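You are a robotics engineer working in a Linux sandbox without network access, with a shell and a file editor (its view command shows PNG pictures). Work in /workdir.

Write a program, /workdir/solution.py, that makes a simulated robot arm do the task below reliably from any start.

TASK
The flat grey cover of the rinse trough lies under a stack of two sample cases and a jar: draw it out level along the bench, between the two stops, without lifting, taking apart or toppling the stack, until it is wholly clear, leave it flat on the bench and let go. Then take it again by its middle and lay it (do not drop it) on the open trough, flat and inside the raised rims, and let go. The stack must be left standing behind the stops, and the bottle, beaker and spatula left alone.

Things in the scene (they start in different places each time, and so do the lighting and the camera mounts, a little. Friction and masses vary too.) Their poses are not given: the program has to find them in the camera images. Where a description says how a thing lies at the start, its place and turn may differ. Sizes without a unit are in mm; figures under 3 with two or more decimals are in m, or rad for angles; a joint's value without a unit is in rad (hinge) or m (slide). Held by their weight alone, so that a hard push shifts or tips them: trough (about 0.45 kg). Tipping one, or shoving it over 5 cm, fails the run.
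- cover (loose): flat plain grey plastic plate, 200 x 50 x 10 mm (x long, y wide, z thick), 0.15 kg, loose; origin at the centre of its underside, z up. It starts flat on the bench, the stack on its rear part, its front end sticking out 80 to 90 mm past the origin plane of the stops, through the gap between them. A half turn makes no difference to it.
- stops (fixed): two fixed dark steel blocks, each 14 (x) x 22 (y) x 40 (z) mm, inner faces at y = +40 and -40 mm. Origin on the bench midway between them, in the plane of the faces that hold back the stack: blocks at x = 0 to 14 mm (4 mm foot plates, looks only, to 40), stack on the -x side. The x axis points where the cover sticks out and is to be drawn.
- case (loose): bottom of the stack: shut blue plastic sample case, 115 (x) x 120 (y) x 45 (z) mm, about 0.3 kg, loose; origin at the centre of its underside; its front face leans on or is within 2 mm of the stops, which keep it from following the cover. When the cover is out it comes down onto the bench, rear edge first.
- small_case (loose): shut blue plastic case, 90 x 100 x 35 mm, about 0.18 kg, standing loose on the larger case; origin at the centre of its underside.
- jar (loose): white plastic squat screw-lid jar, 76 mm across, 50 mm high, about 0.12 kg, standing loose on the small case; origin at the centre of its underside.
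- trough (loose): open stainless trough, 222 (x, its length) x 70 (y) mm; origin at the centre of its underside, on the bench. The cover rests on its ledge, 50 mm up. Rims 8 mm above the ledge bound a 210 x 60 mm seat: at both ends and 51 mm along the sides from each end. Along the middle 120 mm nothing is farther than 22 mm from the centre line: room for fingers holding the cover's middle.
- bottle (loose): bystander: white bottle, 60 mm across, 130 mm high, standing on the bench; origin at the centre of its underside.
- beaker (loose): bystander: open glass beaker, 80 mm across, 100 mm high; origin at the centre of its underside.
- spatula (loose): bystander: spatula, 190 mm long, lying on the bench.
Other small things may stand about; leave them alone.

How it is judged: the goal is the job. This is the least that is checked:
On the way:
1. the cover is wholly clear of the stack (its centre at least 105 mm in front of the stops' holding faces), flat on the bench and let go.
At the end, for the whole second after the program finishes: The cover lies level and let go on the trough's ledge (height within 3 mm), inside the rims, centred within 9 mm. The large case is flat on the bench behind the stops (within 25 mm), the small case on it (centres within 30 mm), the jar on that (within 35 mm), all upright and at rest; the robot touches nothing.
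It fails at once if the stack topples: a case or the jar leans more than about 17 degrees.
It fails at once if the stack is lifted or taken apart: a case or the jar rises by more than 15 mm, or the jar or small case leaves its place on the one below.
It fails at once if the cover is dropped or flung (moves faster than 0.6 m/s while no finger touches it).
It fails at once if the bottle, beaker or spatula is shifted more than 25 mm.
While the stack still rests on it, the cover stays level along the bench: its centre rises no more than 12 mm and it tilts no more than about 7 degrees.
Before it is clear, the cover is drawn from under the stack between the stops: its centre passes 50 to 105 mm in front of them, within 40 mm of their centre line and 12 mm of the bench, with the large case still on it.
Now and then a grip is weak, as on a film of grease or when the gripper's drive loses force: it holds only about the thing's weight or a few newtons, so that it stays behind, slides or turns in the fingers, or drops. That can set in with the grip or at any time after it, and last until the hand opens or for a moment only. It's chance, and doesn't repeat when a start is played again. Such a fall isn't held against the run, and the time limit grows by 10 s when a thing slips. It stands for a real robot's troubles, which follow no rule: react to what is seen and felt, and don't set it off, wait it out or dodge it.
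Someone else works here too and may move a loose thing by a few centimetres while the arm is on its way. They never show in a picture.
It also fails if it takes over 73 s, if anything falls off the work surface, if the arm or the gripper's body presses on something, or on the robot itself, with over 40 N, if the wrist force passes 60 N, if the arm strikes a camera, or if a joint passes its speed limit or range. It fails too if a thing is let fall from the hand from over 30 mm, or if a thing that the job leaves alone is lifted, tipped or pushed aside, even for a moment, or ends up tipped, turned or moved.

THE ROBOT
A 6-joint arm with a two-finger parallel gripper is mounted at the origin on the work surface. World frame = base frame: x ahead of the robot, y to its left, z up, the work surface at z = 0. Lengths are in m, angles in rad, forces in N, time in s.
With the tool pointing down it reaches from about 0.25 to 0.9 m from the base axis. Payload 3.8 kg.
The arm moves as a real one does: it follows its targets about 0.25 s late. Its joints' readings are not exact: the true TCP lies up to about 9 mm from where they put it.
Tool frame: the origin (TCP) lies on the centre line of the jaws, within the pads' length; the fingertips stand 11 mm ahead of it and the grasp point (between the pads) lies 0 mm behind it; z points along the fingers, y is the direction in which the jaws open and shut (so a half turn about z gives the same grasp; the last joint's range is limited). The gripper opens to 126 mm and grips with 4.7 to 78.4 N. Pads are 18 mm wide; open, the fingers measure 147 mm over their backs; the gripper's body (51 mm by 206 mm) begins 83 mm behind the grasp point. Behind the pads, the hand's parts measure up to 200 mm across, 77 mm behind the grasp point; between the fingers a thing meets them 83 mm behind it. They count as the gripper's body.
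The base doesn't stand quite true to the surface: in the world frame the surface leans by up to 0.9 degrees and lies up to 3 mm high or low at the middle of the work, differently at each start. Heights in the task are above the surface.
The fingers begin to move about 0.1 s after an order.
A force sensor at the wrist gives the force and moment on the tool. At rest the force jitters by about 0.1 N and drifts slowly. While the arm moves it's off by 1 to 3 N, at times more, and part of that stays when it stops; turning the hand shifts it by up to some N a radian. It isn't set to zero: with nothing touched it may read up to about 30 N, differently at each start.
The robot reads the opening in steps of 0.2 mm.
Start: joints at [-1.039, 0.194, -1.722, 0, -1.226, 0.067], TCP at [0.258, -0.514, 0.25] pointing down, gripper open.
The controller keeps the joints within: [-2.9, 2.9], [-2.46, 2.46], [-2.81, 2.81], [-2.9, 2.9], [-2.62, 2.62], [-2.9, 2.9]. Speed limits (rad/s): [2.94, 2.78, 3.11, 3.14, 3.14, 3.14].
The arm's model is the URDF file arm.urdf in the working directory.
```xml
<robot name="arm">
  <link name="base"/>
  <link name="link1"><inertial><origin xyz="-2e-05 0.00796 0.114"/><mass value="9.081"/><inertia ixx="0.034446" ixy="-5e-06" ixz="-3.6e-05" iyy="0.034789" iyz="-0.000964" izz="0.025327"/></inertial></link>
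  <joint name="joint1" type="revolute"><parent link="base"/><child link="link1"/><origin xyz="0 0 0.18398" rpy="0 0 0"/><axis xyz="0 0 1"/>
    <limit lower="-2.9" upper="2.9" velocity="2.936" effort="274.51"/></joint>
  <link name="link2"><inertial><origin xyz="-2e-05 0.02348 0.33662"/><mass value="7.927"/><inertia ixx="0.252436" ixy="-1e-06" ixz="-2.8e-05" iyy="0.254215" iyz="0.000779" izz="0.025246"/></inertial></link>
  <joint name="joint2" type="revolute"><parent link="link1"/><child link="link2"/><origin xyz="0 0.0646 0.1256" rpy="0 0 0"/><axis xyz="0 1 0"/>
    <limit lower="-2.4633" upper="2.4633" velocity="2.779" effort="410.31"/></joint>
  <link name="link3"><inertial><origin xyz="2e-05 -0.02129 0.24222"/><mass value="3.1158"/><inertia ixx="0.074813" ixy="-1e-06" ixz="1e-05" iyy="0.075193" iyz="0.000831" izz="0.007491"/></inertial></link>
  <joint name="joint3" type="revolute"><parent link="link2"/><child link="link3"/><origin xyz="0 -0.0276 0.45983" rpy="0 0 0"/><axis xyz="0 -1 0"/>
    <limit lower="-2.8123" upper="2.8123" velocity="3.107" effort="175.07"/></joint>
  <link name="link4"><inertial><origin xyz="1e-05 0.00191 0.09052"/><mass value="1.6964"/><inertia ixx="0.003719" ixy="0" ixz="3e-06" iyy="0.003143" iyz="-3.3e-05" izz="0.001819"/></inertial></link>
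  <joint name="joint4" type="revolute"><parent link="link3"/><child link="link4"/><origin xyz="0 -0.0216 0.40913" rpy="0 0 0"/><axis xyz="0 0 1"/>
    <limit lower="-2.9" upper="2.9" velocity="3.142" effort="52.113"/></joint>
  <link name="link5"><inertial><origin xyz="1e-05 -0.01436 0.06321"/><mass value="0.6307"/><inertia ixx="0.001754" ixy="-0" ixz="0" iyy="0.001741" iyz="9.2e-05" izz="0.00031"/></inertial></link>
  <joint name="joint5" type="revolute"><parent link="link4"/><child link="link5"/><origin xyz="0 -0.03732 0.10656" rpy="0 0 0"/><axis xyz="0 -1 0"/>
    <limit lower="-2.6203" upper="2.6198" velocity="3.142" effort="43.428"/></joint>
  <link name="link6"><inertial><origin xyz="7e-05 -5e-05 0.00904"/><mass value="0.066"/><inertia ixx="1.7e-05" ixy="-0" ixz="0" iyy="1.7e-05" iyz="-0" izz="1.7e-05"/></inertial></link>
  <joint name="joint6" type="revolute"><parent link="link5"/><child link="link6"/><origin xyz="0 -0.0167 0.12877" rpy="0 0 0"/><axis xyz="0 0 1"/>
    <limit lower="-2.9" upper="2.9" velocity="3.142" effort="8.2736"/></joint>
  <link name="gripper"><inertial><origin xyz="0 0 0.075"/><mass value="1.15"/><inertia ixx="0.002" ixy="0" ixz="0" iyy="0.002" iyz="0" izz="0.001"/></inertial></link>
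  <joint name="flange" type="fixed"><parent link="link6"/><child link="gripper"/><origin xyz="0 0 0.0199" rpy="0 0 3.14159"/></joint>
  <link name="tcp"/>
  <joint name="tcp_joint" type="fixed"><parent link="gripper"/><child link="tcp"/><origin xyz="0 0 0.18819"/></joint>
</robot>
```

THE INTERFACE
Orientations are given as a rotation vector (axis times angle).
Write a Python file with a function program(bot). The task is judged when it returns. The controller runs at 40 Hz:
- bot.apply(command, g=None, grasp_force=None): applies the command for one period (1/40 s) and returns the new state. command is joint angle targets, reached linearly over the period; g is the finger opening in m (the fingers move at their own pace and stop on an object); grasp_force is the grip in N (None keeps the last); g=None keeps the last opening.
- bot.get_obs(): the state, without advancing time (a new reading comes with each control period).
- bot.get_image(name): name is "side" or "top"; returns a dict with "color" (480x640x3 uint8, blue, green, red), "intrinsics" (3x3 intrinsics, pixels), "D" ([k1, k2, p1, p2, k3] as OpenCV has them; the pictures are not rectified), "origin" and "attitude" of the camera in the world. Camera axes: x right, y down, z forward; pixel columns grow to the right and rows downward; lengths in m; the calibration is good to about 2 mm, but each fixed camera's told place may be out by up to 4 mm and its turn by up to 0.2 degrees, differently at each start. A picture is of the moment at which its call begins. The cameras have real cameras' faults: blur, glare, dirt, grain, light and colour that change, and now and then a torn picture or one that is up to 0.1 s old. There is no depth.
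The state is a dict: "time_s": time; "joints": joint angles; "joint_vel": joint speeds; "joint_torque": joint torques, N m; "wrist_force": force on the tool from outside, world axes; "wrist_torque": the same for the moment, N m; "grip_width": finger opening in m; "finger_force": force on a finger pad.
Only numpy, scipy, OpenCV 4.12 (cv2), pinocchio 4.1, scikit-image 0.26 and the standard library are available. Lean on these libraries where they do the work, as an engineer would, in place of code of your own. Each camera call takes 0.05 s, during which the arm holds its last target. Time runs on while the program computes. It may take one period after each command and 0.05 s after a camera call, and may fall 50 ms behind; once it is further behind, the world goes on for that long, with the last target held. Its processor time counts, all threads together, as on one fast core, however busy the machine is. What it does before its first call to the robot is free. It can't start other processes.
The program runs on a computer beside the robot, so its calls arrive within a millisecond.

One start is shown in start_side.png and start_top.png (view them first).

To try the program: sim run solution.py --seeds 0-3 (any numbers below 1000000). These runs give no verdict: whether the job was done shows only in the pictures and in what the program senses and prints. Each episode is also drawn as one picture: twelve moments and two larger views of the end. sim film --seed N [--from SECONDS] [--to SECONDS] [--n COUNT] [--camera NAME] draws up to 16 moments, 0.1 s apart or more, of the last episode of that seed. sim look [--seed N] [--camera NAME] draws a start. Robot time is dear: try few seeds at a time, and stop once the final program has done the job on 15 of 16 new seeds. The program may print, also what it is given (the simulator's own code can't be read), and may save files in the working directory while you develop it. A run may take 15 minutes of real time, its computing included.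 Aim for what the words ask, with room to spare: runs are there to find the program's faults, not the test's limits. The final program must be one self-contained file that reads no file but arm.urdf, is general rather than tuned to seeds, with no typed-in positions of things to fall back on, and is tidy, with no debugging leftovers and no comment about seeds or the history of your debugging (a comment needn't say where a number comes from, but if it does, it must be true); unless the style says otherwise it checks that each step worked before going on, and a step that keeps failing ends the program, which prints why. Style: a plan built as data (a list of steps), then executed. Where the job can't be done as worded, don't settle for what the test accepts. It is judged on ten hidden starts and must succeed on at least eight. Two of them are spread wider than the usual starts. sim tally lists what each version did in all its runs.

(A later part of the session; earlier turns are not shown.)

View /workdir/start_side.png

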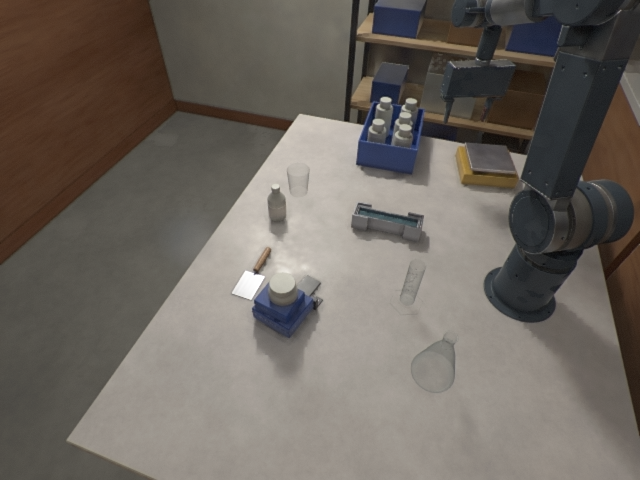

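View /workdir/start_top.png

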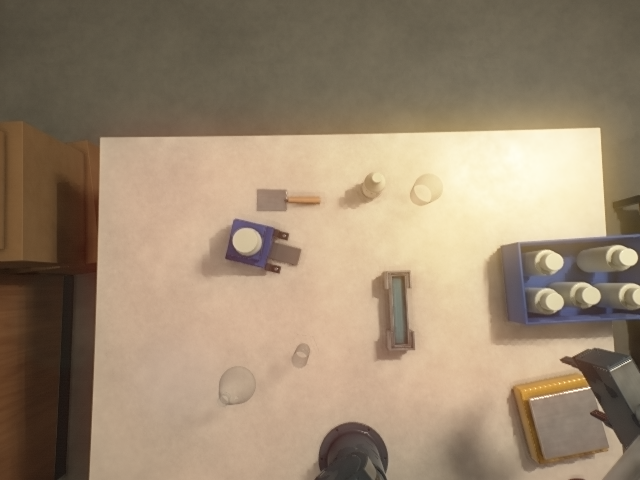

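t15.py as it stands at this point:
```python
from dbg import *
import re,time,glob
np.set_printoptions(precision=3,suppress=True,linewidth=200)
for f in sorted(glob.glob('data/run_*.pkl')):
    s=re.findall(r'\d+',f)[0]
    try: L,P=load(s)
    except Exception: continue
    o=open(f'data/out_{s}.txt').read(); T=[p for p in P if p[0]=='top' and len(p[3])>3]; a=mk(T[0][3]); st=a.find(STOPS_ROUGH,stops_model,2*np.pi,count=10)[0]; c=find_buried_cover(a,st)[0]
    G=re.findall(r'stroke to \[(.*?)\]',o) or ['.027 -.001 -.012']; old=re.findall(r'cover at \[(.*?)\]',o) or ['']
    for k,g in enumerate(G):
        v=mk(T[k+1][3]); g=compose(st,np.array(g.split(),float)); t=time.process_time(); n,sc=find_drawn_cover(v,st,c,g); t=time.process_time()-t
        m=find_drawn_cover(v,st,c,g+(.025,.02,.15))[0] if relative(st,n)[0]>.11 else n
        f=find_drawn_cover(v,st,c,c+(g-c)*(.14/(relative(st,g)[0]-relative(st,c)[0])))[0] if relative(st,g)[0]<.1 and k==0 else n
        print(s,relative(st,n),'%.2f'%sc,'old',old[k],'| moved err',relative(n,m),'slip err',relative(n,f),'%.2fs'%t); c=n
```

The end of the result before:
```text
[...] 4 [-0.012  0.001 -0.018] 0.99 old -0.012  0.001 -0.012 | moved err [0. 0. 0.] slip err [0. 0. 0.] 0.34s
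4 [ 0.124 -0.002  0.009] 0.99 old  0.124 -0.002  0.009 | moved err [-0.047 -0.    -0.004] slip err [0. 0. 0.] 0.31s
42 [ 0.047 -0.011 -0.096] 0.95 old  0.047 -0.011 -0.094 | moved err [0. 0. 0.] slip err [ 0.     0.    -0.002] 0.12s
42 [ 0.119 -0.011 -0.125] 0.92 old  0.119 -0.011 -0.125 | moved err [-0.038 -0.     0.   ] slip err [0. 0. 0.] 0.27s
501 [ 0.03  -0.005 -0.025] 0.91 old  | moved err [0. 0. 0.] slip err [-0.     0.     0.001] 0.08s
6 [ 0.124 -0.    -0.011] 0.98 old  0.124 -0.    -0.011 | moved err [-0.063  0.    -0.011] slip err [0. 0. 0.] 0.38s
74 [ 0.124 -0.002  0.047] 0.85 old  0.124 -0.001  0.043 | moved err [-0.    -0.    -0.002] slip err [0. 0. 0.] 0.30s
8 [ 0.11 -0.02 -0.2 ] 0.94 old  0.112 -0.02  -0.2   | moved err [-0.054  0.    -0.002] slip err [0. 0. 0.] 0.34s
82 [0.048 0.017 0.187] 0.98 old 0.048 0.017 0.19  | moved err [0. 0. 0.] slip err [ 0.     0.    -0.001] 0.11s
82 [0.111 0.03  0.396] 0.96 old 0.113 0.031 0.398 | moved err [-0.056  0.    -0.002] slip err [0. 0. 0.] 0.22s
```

```bash
cd /workdir && sed -n 314,500p solution.py
```

```bash
cd /workdir && sed -n 500,666p solution.py
```

```text
        fits = [self.fit(fine(self.eye(pose)), pose, (0.02, 0.008, 0.12)) for pose in self.scan(rough, turn, **where)]
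        return max(((pose, (score + self.score(rough, pose)[0]) / 2) for pose, score in fits), key=lambda f: f[1])

    def grain(self):
        """Edge direction at each unzoomed pixel as (cos, sin) of twice its angle, faded where lost in noise."""
        smooth = cv2.pyrDown(self.image)
        gx, gy = cv2.Sobel(smooth, cv2.CV_32F, 1, 0), cv2.Sobel(smooth, cv2.CV_32F, 0, 1)
        xx, yy, xy = (cv2.transform(product, np.ones((1, 3))) for product in (gx * gx, gy * gy, gx * gy))
        energy = xx + yy
        floor = 2 * np.median(energy[::4, ::4]) + 1.5e-3
        return cv2.merge([yy - xx, -2 * xy]) / (cv2.blur(energy, (5, 5)) + energy + floor)[..., None]

    def agreement(self, grain, strokes, places):
        """How well the grain follows the outline of a round standing thing at each place."""
        if len(places) > BATCH:
            return np.concatenate([self.agreement(grain, strokes, part) for part in batches(places)])
        away = places - self.origin[:2]
        pixels = self.pixels(strokes, np.c_[places, np.arctan2(away[:, 1], away[:, 0])])
        first, second = pixels[:, 0::2], pixels[:, 1::2]
        seen = cv2.remap(grain, (first + second) / (2 * self.ZOOM), None, cv2.INTER_LINEAR).view(np.complex64)[..., 0]
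        along = (second - first).view(np.complex64)[..., 0]
        return (seen * along.conj() / along).real.mean(axis=1)


# ---------------------------------------------------------------------------- obstacles
# Obstacles are upright discs: rows of (x, y, radius, height).

def discs(pose, places, radius, height):
    places = np.asarray(places, float)
    centres = compose(pose, np.c_[places, np.zeros(len(places))])[:, :2]
    return np.c_[centres, np.tile((radius, height), (len(places), 1))]


def trough_discs(trough):
    ends = grid([-0.111, -0.085, -0.06, 0.06, 0.085, 0.111], [-0.035, 0, 0.035])
    return discs(trough, np.r_[ends, grid(span(0.04, 0.02), [-0.022, 0.022])], 0.0, RIM_Z)


def block_discs(stops):
    return discs(stops, grid([0, 0.014], [-0.062, -0.04, 0.04, 0.062]), 0.0, 0.040)


def stack_discs(stops):
    """The cases and the jar, with slack for where the upper ones stand."""
    return np.r_[discs(stops, grid([-0.09, -0.057, -0.025], span(0.035, 0.035)), 0.025, 0.095),
                 discs(stops, [(-0.057, 0)], 0.060, 0.140)]


def distances(poses, half, obstacles):
    """Distance in plan from a rectangle at each pose to each obstacle; negative where they overlap."""
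    local = relative(np.asarray(poses)[..., None, :], obstacles[:, :3])
    along, across = np.abs(local[..., 0]) - half[0], np.abs(local[..., 1]) - half[1]
    outside = np.hypot(np.maximum(along, 0), np.maximum(across, 0))
    return outside + np.minimum(np.maximum(along, across), 0) - obstacles[:, 2]


def clearance(poses, half, obstacles, floor=0.0):
    """Distance from a rectangle at each pose to the nearest obstacle that reaches above `floor`."""
    return distances(poses, half, obstacles[obstacles[:, 3] > floor]).min(axis=-1, initial=1.0)


def hand_clearance(poses, obstacles):
    """Room for the open hand with its fingertips just above the bench."""
    return np.minimum(clearance(poses, FINGERS_HALF, obstacles),
                      clearance(poses, BODY_HALF, obstacles, BODY_ABOVE_TIPS + TIP_GAP))


def find_bystanders(top, side, stops, cover, trough, cell=0.006):
    """Discs for the things that are left alone."""
    xs, ys = np.arange(*BENCH_X, cell), np.arange(*BENCH_Y, cell)
    places = grid(xs, ys)
    known = [(compose(stops, (-0.038, 0, 0)), (0.078, 0.062)), (cover, COVER_HALF), (trough, (0.111, 0.035))]

    def apart(points):
        """Distance of each point from the stack, the cover and the trough."""
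        points = np.c_[points, np.zeros((len(points), 2))]
        return np.min([distances(pose, half, points) for pose, half in known], axis=0)

    plans = [top.plan(xs, ys, z) for z in (0.0, 0.11)]
    at_foot, at_top = ((np.median(plan, axis=(0, 1)) - plan) @ BLUE > 0.25 for plan in plans)
    blue = ndimage.binary_opening(at_foot & at_top, iterations=2)
    fringe = (blue & ~ndimage.binary_erosion(blue)).ravel() & (apart(places) > 0.035)
    found = [discs(np.zeros(3), places[fringe][::2], 0.0, 0.16)]  # a blue crate and what it holds

    for handle in top.scan(HANDLE, np.pi, near=compose(stops, (0.1, 0, 0)), reach=0.25):
        if apart([handle[:2]])[0] > 0.015 and top.score(HANDLE, handle)[0] > 0.35:
            spatula = max((handle, handle + (0, 0, np.pi)), key=lambda pose: top.score(BLADE, pose)[0])
            parts = np.r_[discs(spatula, grid(span(0.04, 0.02), [0]), 0.012, 0.025),
                          discs(spatula, grid([0.07, 0.1, 0.13], [-0.022, 0.022]), 0.012, 0.010)]
            found.append(parts[apart(parts[:, :2]) > 0.012])
            break

    free = (apart(places) > 0.025) & ~ndimage.binary_dilation(blue, iterations=6).ravel()
    grains = top.grain(), side.grain()
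    for strokes, parts in UPRIGHTS:
        above, aside = (view.agreement(grain, strokes, places).reshape(len(xs), len(ys))
                        for view, grain in zip((top, side), grains))
        votes = (above + ndimage.maximum_filter(aside, 5)).ravel() * free
        if votes.max() > 0.45:
            nearby = places[np.argmax(votes)] + grid(span(cell, 0.002), span(cell, 0.002))
            place = nearby[np.argmax(top.agreement(grains[0], strokes, nearby))]
            found.append(np.array([(*place, *part) for part in parts]))
            free &= np.linalg.norm(places - place, axis=1) > 0.055
    return np.concatenate(found)


def find_buried_cover(top, stops):
    """Pose of the cover as it starts, and its score. So little of it shows that its turn is half trusted."""
    guess = compose(stops, (-0.015, 0, 0))
    model = cover_model(FRONT, top.eye(guess))
    pose, _ = top.fit(model, guess, (0.008, 0.010, 0.04))
    tip = compose(pose, (0.085, 0, 0))
    tip[2] = stops[2] + np.clip(pose[2] - stops[2], -0.06, 0.06) / 2
    return top.fit(model, compose(tip, (-0.085, 0, 0)), (0.002, 0.002, 0.0))


def find_drawn_cover(top, stops, start, goal):
    """Pose and score of the cover after a stroke from `start` to `goal`.

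    It lies at the goal, or on the way there if it slipped, or near the goal if someone has moved it.
    Of these, the pose with the greatest length of matching outline wins.
    """
    steps = int(np.linalg.norm((goal - start)[:2]) / 0.008) + 2
    guesses = [(pose, 0.0) for pose in np.linspace(start, goal, steps)] + [(goal, 0.015)]
    if relative(stops, goal)[0] > CLEAR_X:
        nearby = top.scan(cover_model(WHOLE, reach=0.006), np.pi, near=goal, reach=0.06, count=4)
        guesses += [(facing(pose, goal[2]), -0.03) for pose in nearby]
    fits = []
    for guess, bonus in guesses:
        out = relative(stops, guess)[0]
        showing_from = -COVER_HALF[0] if out > CLEAR_X else 0.02 - out
        model = cover_model([(showing_from, COVER_HALF[0])], top.eye(guess))
        pose, score = top.fit(model, guess, (0.004, 0.010, 0.12), passes=2)
        fits.append(((score - 0.5) * 2 * (COVER_HALF[0] - showing_from + 0.05) + bonus, model, pose))
    _, model, pose = max(fits, key=lambda fit: fit[0])
    return top.fit(model, pose, (0.002, 0.002, 0.02))


def stack_stands(top, stops):
    """Whether the jar's lid is still up on the cases behind the stops."""
    return top.fit(LID, compose(stops, (-0.075, 0, 0)), (0.05, 0.04, 0.0), passes=2)[1] > 0.35


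def find_stray_cover(top, stops, trough, gaping):
    """Pose of the cover, lying on the bench or on the trough, and the height of its underside."""
    middle = (trough + compose(stops, (0.12, 0, 0))) / 2
    fits = []
    for guess in [trough] + top.scan(cover_model(WHOLE, reach=0.006), np.pi, near=middle, reach=0.4, count=16):
        local = facing(relative(trough, guess), 0)
        on_trough = (np.abs(local[:2]) < (0.111, 0.045)).all()
        z = LEDGE_Z * on_trough
        if guess is not trough:
            guess[:2] += (top.origin[:2] - guess[:2]) * z / top.origin[2]
        pose, score = top.fit(cover_model(WHOLE, top.eye(guess)), guess, (0.012, 0.012, 0.1), z)
        if on_trough:
            possible = not (gaping and abs(local[2]) < 0.15)
        else:
            possible = gaping and clearance(pose, COVER_HALF, np.r_[trough_discs(trough), stack_discs(stops)]) > -0.004
        fits.append((possible * (score - top.score(COVER_INSIDE, pose, z)[0]), pose, z))
    score, pose, z = max(fits, key=lambda fit: fit[0])
    if score < 0.35:
        raise GiveUp("the cover is not to be found lying flat")
    return pose, z


def plan_stroke(stops, cover, obstacles):
    """Where to hold the cover, to which pose to draw it next, and the room that leaves.

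    The cover goes straight out if it can. Otherwise it is steered, or drawn in two strokes
    that keep the wide hand near the stops.
    """
    start = relative(stops, cover)
    x, aside, yaw = grid([0.113, 0.119, 0.126, 0.14, 0.155], span(0.032, 0.008), span(0.55, 0.05)).T
    ends = np.c_[x, aside + 0.1 * np.sin(yaw), yaw]
    rear = x - COVER_HALF[0] * np.cos(yaw) - COVER_HALF[1] * np.abs(np.sin(yaw))
    off_line = start[1] + (ends[:, 1] - start[1]) * max(CLEAR_X - start[0], 0.001) / (x - min(start[0], CLEAR_X))
    ends = ends[(rear > 0.009) & (np.abs(off_line) < max(0.035, abs(start[1]) + 0.005))]
    paths = compose(stops, start + (ends[:, None] - start) * np.linspace(0, 1, 11)[:, None])

    blocks = block_discs(stops)
    obstacles = obstacles[np.linalg.norm(obstacles[:, :2] - compose(stops, (0.13, 0, 0))[:2], axis=1) < 0.22]
    in_the_way = np.r_[obstacles, blocks, stack_discs(stops)]
    between = clearance(paths[:, 2:], COVER_HALF, blocks).min(axis=1)
    for_cover = clearance(paths, COVER_HALF, obstacles).min(axis=1)
    for_middle = hand_clearance(paths[:, -1], in_the_way)
    holds = np.array([0.078, 0.066, 0.05, 0.03, 0.005])
    for_hand = np.array([hand_clearance(compose(paths, (hold, 0, 0)), in_the_way) for hold in holds])
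```

```text
    for_hand = np.array([hand_clearance(compose(paths, (hold, 0, 0)), in_the_way) for hold in holds])

    def lack(room, wanted=ROOM):
        return np.maximum(wanted - room, 0) ** 2 / wanted

    common = (lack(for_cover) + lack(for_middle) + 2 * lack(between, 0.009)
              + 0.02 * np.abs(ends[:, 1]) + 0.002 * np.abs(ends[:, 2]) + 0.04 * np.abs(ends[:, 0] - 0.126))
    options = []
    for stop in (10, 3, 4, 5, 6):  # the point on the path at which the first stroke ends
        first = for_hand[..., :stop + 1].min(axis=2)
        second = for_hand[..., stop:].min(axis=2).max(axis=0)
        cost = common + lack(first.max(axis=0)) + (stop < 10) * (lack(second) + 0.003)
        best = np.argmin(cost)
        hold = np.argmax(np.minimum(first[:, best], 1.5 * ROOM))
        room = min(for_cover[best], for_middle[best], first[hold, best], second[best])
        options.append((cost[best], holds[hold], paths[best, stop], room))
    return min(options, key=lambda option: option[0])[1:]


# ---------------------------------------------------------------------------- arm

class Arm:
    """Cartesian moves of a hand that points down. A target is (x, y, yaw, z, roll) of the TCP."""
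    # A joint that reverses sticks until its servo has summed enough error (rad s); most of it is fed forward.
    STICTION = np.array([15, 18, 15, 15, 15, 5]) * 1e-4

    def __init__(self, bot):
        self.bot = bot
        self.model = pin.buildModelFromUrdf("arm.urdf")
        self.data = self.model.createData()
        self.tcp = self.model.getFrameId("tcp")
        self.obs = bot.get_obs()
        self.joints = np.array(self.obs["joints"])
        self.target = self.reading()
        self.wound = self.STICTION / 2
        self.forces = deque([self.obs["wrist_force"]], maxlen=6)
        self.unloaded = self.force()[2]

    def reading(self):
        """The target that the joints' readings amount to."""
        joints = np.asarray(self.obs["joints"])
        pin.framesForwardKinematics(self.model, self.data, joints)
        frame = self.data.oMf[self.tcp]
        roll, _, yaw = pin.rpy.matrixToRpy(frame.rotation @ np.diag([1.0, -1.0, -1.0]))
        return np.r_[facing((*frame.translation[:2], yaw), joints[0] - joints[5]), frame.translation[2], roll]

    def aim_at(self, target):
        """Make `target` the place to which the next periods lead."""
        x, y, yaw, z, roll = target
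        goal = pin.SE3(pin.rpy.rpyToMatrix(np.pi + roll, 0, yaw), np.array([x, y, z]))
        joints = self.joints
        for _ in range(10):
            pin.framesForwardKinematics(self.model, self.data, joints)
            error = pin.log6(self.data.oMf[self.tcp].actInv(goal)).vector
            if np.linalg.norm(error) < 1e-6:
                break
            joints = joints + np.linalg.solve(pin.computeFrameJacobian(self.model, self.data, joints, self.tcp), error)
        limits = self.model.upperPositionLimit - 0.02
        if np.abs(joints - self.joints).max() > 0.08 or (np.abs(joints) > limits).any():
            raise Trouble("the arm cannot reach there")
        self.joints, self.target = joints, np.array(target)

    def step(self, target=None, opening=None, grip=None):
        if target is not None:
            self.aim_at(target)
        error = self.joints - self.obs["joints"]
        lacking = np.where(error > 0, self.STICTION, 0) - self.wound
        kick = np.clip(lacking / PERIOD, -0.012, 0.012) * (np.abs(error) > 0.0005)
        self.wound = np.clip(self.wound + (error + kick) * PERIOD, 0, self.STICTION)
        self.obs = self.bot.apply(self.joints + kick, opening, grip)
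        self.forces.append(self.obs["wrist_force"])

    def wait(self, seconds):
        for _ in range(round(seconds / PERIOD)):
            self.step()

    def settle(self, tolerance=0.001, patience=1.2):
        for _ in range(round(patience / PERIOD)):
            if np.abs(self.joints - self.obs["joints"]).max() < tolerance:
                break
            self.step()

    def force(self, count=6):
        return np.mean(list(self.forces)[-count:], axis=0)

    def halt(self):
        """Make the place where the hand is its target."""
        here = self.reading()
        self.joints, self.target = np.array(self.obs["joints"]), here

    def holding(self):
        return abs(self.obs["grip_width"] - 2 * COVER_HALF[1]) < 0.005

    def ramp(self, seconds):
        """Progress from 0 to 1 at each period, with least jerk."""
        u = np.linspace(0, 1, round(seconds / PERIOD) + 1)[1:]
        return u ** 3 * (10 - 15 * u + 6 * u * u)

    def move(self, pose, z, roll=0.0, speed=0.45, carrying=False):
        """Straight move; `speed` is the mean speed of a long one."""
        start, rest = self.target, self.force()
        way = np.array([*pose, z, roll]) - start
        length = np.linalg.norm(way[[0, 1, 3]])
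        swing = np.arctan2(pose[1], pose[0]) - np.arctan2(start[1], start[0])
        seconds = 0.35 + max(length / speed, abs(swing - way[2]) / 1.3, abs(way[4]) / 0.4)
        for u in self.ramp(seconds):
            self.step(start + u * way)
            if np.linalg.norm(self.force(2) - rest) > KNOCK_FORCE and z <= start[3]:
                self.halt()
                raise Trouble("the hand met something")
            if carrying and not self.holding():
                self.halt()
                raise Trouble("the cover slipped out of the fingers")

    def rise(self, z, **how):
        self.move(self.target[:3], z, **how)

    def feel_down(self, lowest, threshold=3.0):
        """Lower slowly until something is touched; the height of the touch, or None."""
        self.settle(0.004)
        self.unloaded = self.force()[2]
        while self.target[3] > lowest:
            self.step(self.target - (0, 0, 0, FEEL_SPEED * PERIOD, 0))
            if self.force(1)[2] - self.unloaded > threshold:
                z = self.reading()[3]
                self.aim_at(np.r_[self.target[:3], z, 0.0])
                return z
        return None

    def back_off(self, gap):
        """Come free of what was touched and hover `gap` above it; in contact the servos need a firm lift."""
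        touched = self.target
        for lift in np.linspace(0.008, 0.032, 20):
            self.step(touched + (0, 0, 0, lift, 0))
            if self.force(1)[2] - self.unloaded < 2.0:
                break
        self.step(touched + (0, 0, 0, gap, 0))
        self.wait(0.25)

    def grip(self, force):
        self.step(opening=SHUT, grip=force)
        for _ in range(round(0.8 / PERIOD)):
            self.step()
            if self.obs["finger_force"] > 0.8 * force:
                break
        self.wait(0.1)
        if not self.holding():
            raise Trouble("the fingers did not close on the cover")

    def release(self):
        """Open gently at first, so that the cover stays where it is."""
        for opening in np.linspace(min(self.obs["grip_width"], OPEN), OPEN, 10):
            self.step(opening=opening)
        self.wait(0.2)


def hand_pose(pose):
    """The grasp at `pose` or its half turn, whichever keeps the last joint well within its range."""
    return facing(pose, np.arctan2(pose[1], pose[0]) - 0.8)


# ---------------------------------------------------------------------------- the job

class Job:
    """What is known so far, and the steps."""

    def __init__(self, bot):
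```

```bash
cd /workdir && python3 - <<'E'
s=open('t15.py').read()
s=s.replace("m=find_drawn_cover(v,st,c,g+(.025,.02,.15))[0] if relative(st,n)[0]>.11 else n",
"m=max([relative(n,find_drawn_cover(v,st,c,compose(st,relative(st,g)+d))[0]) for d in [(.025,.02,.15),(0.0,-.03,-.25),(.035,0,0),(.01,.035,0),(.01,.008,0)]],key=lambda e:np.hypot(*e[:2])) if relative(st,n)[0]>.108 else 0*n")
s=s.replace("relative(n,m)","m")
open('t15.py','w').write(s)
E
export OMP_NUM_THREADS=1 OPENBLAS_NUM_THREADS=1; python3 t15.py
```

```text
0 [ 0.001  0.011 -0.207] 0.64 old  0.001  0.011 -0.209 | moved err [0. 0. 0.] slip err [0. 0. 0.] 0.32s
0 [ 0.123 -0.046 -0.297] 0.79 old  0.123 -0.046 -0.296 | moved err [ 0.001 -0.     0.001] slip err [0. 0. 0.] 0.32s
1 [ 0.12   0.001 -0.002] 0.94 old  0.121  0.001 -0.005 | moved err [ 0.    -0.     0.001] slip err [0. 0. 0.] 0.31s
101 [-0.02  -0.001 -0.141] 0.95 old -0.019  0.003 -0.21  | moved err [0. 0. 0.] slip err [0. 0. 0.] 0.33s
101 [ 0.135 -0.049 -0.355] 0.97 old  0.135 -0.049 -0.355 | moved err [ 0.    -0.    -0.001] slip err [0. 0. 0.] 0.43s
12 [0.122 0.02  0.287] 0.99 old 0.122 0.02  0.287 | moved err [-0.     0.     0.001] slip err [0. 0. 0.] 0.30s
15 [ 0.023 -0.012 -0.121] 0.96 old  0.023 -0.012 -0.125 | moved err [0. 0. 0.] slip err [ 0.001 -0.     0.005] 0.08s
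15 [ 0.112 -0.028 -0.469] 0.94 old  0.112 -0.028 -0.471 | moved err [-0.     0.    -0.002] slip err [0. 0. 0.] 0.28s
18 [ 0.126 -0.002 -0.015] 0.90 old  0.126 -0.002 -0.015 | moved err [-0.    -0.    -0.001] slip err [0. 0. 0.] 0.32s
2 [ 0.127 -0.007 -0.135] 0.97 old  0.127 -0.007 -0.135 | moved err [0. 0. 0.] slip err [0. 0. 0.] 0.33s
29 [0.124 0.023 0.344] 0.90 old 0.124 0.023 0.344 | moved err [-0.    -0.     0.002] slip err [0. 0. 0.] 0.34s
3 [ 0.124  0.003 -0.029] 0.89 old  0.124  0.002 -0.027 | moved err [-0.    -0.     0.003] slip err [0. 0. 0.] 0.36s
4 [-0.012  0.001 -0.018] 0.99 old -0.012  0.001 -0.012 | moved err [0. 0. 0.] slip err [0. 0. 0.] 0.32s
4 [ 0.124 -0.002  0.009] 0.99 old  0.124 -0.002  0.009 | moved err [-0.     0.    -0.001] slip err [0. 0. 0.] 0.33s
42 [ 0.047 -0.011 -0.096] 0.95 old  0.047 -0.011 -0.094 | moved err [0. 0. 0.] slip err [ 0.     0.    -0.002] 0.13s
42 [ 0.119 -0.011 -0.125] 0.92 old  0.119 -0.011 -0.125 | moved err [ 0.    -0.     0.001] slip err [0. 0. 0.] 0.28s
501 [ 0.03  -0.005 -0.025] 0.91 old  | moved err [0. 0. 0.] slip err [-0.     0.     0.001] 0.09s
6 [ 0.124 -0.    -0.011] 0.98 old  0.124 -0.    -0.011 | moved err [0.    0.    0.001] slip err [0. 0. 0.] 0.30s
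74 [ 0.124 -0.002  0.047] 0.85 old  0.124 -0.001  0.043 | moved err [-0.     0.004 -0.029] slip err [0. 0. 0.] 0.30s
8 [ 0.11 -0.02 -0.2 ] 0.94 old  0.112 -0.02  -0.2   | moved err [ 0.004 -0.     0.002] slip err [0. 0. 0.] 0.27s
82 [0.048 0.017 0.187] 0.98 old 0.048 0.017 0.19  | moved err [0. 0. 0.] slip err [ 0.     0.    -0.001] 0.12s
82 [0.111 0.03  0.396] 0.96 old 0.113 0.031 0.398 | moved err [0. 0. 0.] slip err [0. 0. 0.] 0.24s
```

```bash
cd /workdir && sed -i 's/    return top.fit(model, pose, (0.002, 0.002, 0.02))/    return top.fit(model, pose, (0.004, 0.002, 0.02))/' solution.py && export OMP_NUM_THREADS=1 OPENBLAS_NUM_THREADS=1; python3 t15.py | cut -c1-130; awk 'length>120' solution.py; python3 -m pyflakes solution.py 2>/dev/null; sim run solution.py --seeds 501
```

```text
0 [ 0.001  0.011 -0.207] 0.64 old  0.001  0.011 -0.209 | moved err [0. 0. 0.] slip err [0. 0. 0.] 0.33s
0 [ 0.123 -0.046 -0.297] 0.79 old  0.123 -0.046 -0.296 | moved err [ 0.001 -0.     0.001] slip err [0. 0. 0.] 0.32s
1 [ 0.12   0.001 -0.002] 0.94 old  0.121  0.001 -0.005 | moved err [ 0.    -0.     0.001] slip err [0. 0. 0.] 0.34s
101 [-0.02  -0.001 -0.141] 0.95 old -0.019  0.003 -0.21  | moved err [0. 0. 0.] slip err [0. 0. 0.] 0.31s
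101 [ 0.135 -0.049 -0.355] 0.97 old  0.135 -0.049 -0.355 | moved err [ 0.    -0.    -0.001] slip err [0. 0. 0.] 0.35s
12 [0.122 0.02  0.287] 0.99 old 0.122 0.02  0.287 | moved err [-0.     0.     0.001] slip err [0. 0. 0.] 0.35s
15 [ 0.023 -0.012 -0.121] 0.96 old  0.023 -0.012 -0.125 | moved err [0. 0. 0.] slip err [ 0.001 -0.     0.005] 0.08s
15 [ 0.112 -0.028 -0.469] 0.94 old  0.112 -0.028 -0.471 | moved err [-0.     0.    -0.002] slip err [0. 0. 0.] 0.22s
18 [ 0.126 -0.002 -0.015] 0.90 old  0.126 -0.002 -0.015 | moved err [-0.    -0.    -0.001] slip err [0. 0. 0.] 0.29s
2 [ 0.127 -0.007 -0.135] 0.97 old  0.127 -0.007 -0.135 | moved err [0. 0. 0.] slip err [0. 0. 0.] 0.29s
29 [0.124 0.023 0.344] 0.90 old 0.124 0.023 0.344 | moved err [-0.    -0.     0.002] slip err [0. 0. 0.] 0.30s
3 [ 0.124  0.003 -0.029] 0.89 old  0.124  0.002 -0.027 | moved err [-0.    -0.     0.003] slip err [0. 0. 0.] 0.30s
4 [-0.012  0.001 -0.018] 0.99 old -0.012  0.001 -0.012 | moved err [0. 0. 0.] slip err [0. 0. 0.] 0.31s
4 [ 0.124 -0.002  0.009] 0.99 old  0.124 -0.002  0.009 | moved err [-0.     0.    -0.001] slip err [0. 0. 0.] 0.30s
42 [ 0.047 -0.011 -0.096] 0.95 old  0.047 -0.011 -0.094 | moved err [0. 0. 0.] slip err [ 0.     0.    -0.002] 0.10s
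42 [ 0.119 -0.011 -0.125] 0.92 old  0.119 -0.011 -0.125 | moved err [ 0.    -0.     0.001] slip err [0. 0. 0.] 0.28s
501 [ 0.03  -0.005 -0.025] 0.91 old  | moved err [0. 0. 0.] slip err [-0.     0.     0.001] 0.07s
6 [ 0.124 -0.    -0.011] 0.98 old  0.124 -0.    -0.011 | moved err [0.    0.    0.001] slip err [0. 0. 0.] 0.31s
74 [ 0.124 -0.002  0.047] 0.85 old  0.124 -0.001  0.043 | moved err [-0.     0.004 -0.029] slip err [0. 0. 0.] 0.34s
8 [ 0.11 -0.02 -0.2 ] 0.94 old  0.112 -0.02  -0.2   | moved err [ 0.    -0.    -0.001] slip err [0. 0. 0.] 0.29s
82 [0.048 0.017 0.187] 0.98 old 0.048 0.017 0.19  | moved err [0. 0. 0.] slip err [ 0.     0.    -0.001] 0.13s
82 [0.111 0.03  0.396] 0.96 old 0.113 0.031 0.398 | moved err [0. 0. 0.] slip err [0. 0. 0.] 0.25s
seed 501: ran (68.65 s, 6.33 s of it while the program computed)
  peaks (forces smoothed over 0.04 s; joint_speed as a share of its limit): {'wrist_N': 11.88, 'joint_speed': 0.62}
  printed:
      2.0 s  survey the bench: done
             the next stroke leaves -1 mm of room
      2.1 s  plan the draw: done
      2.1 s  feel the bench: done
     10.4 s  take the cover's end: done
     11.8 s  draw it out: done
     14.8 s  leave it on the bench: done
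     16.6 s  look at it: done
     16.6 s  check it is clear: the cover's centre is only 30 mm in front of the stops
             the next stroke leaves -3 mm of room
     16.8 s  plan the draw: done
     16.8 s  feel the bench: done
     25.6 s  take the cover's end: done
     27.1 s  draw it out: done
     30.1 s  leave it on the bench: done
     32.1 s  look at it: done
     32.1 s  check it is clear: the cover's centre is only 107 mm in front of the stops
             the next stroke leaves 6 mm of room
     32.2 s  plan the draw: done
     32.2 s  feel the bench: done
     40.2 s  take the cover's end: done
     41.5 s  draw it out: done
     44.5 s  leave it on the bench: done
     46.2 s  look at it: done
     46.2 s  check it is clear: done
     53.0 s  take its middle: done
     57.4 s  carry it: done
     58.6 s  aim at the trough: done
             the cover came to rest +0.3 mm from the ledge's expected height
     63.6 s  lay it: done
     66.8 s  let go: done
     67.3 s  check it is seated: done
    The cover is on the trough.
seed 501 drawn, picture: /workdir/pics/film_52_501.png
1 run
```

View /workdir/pics/film_52_501.png

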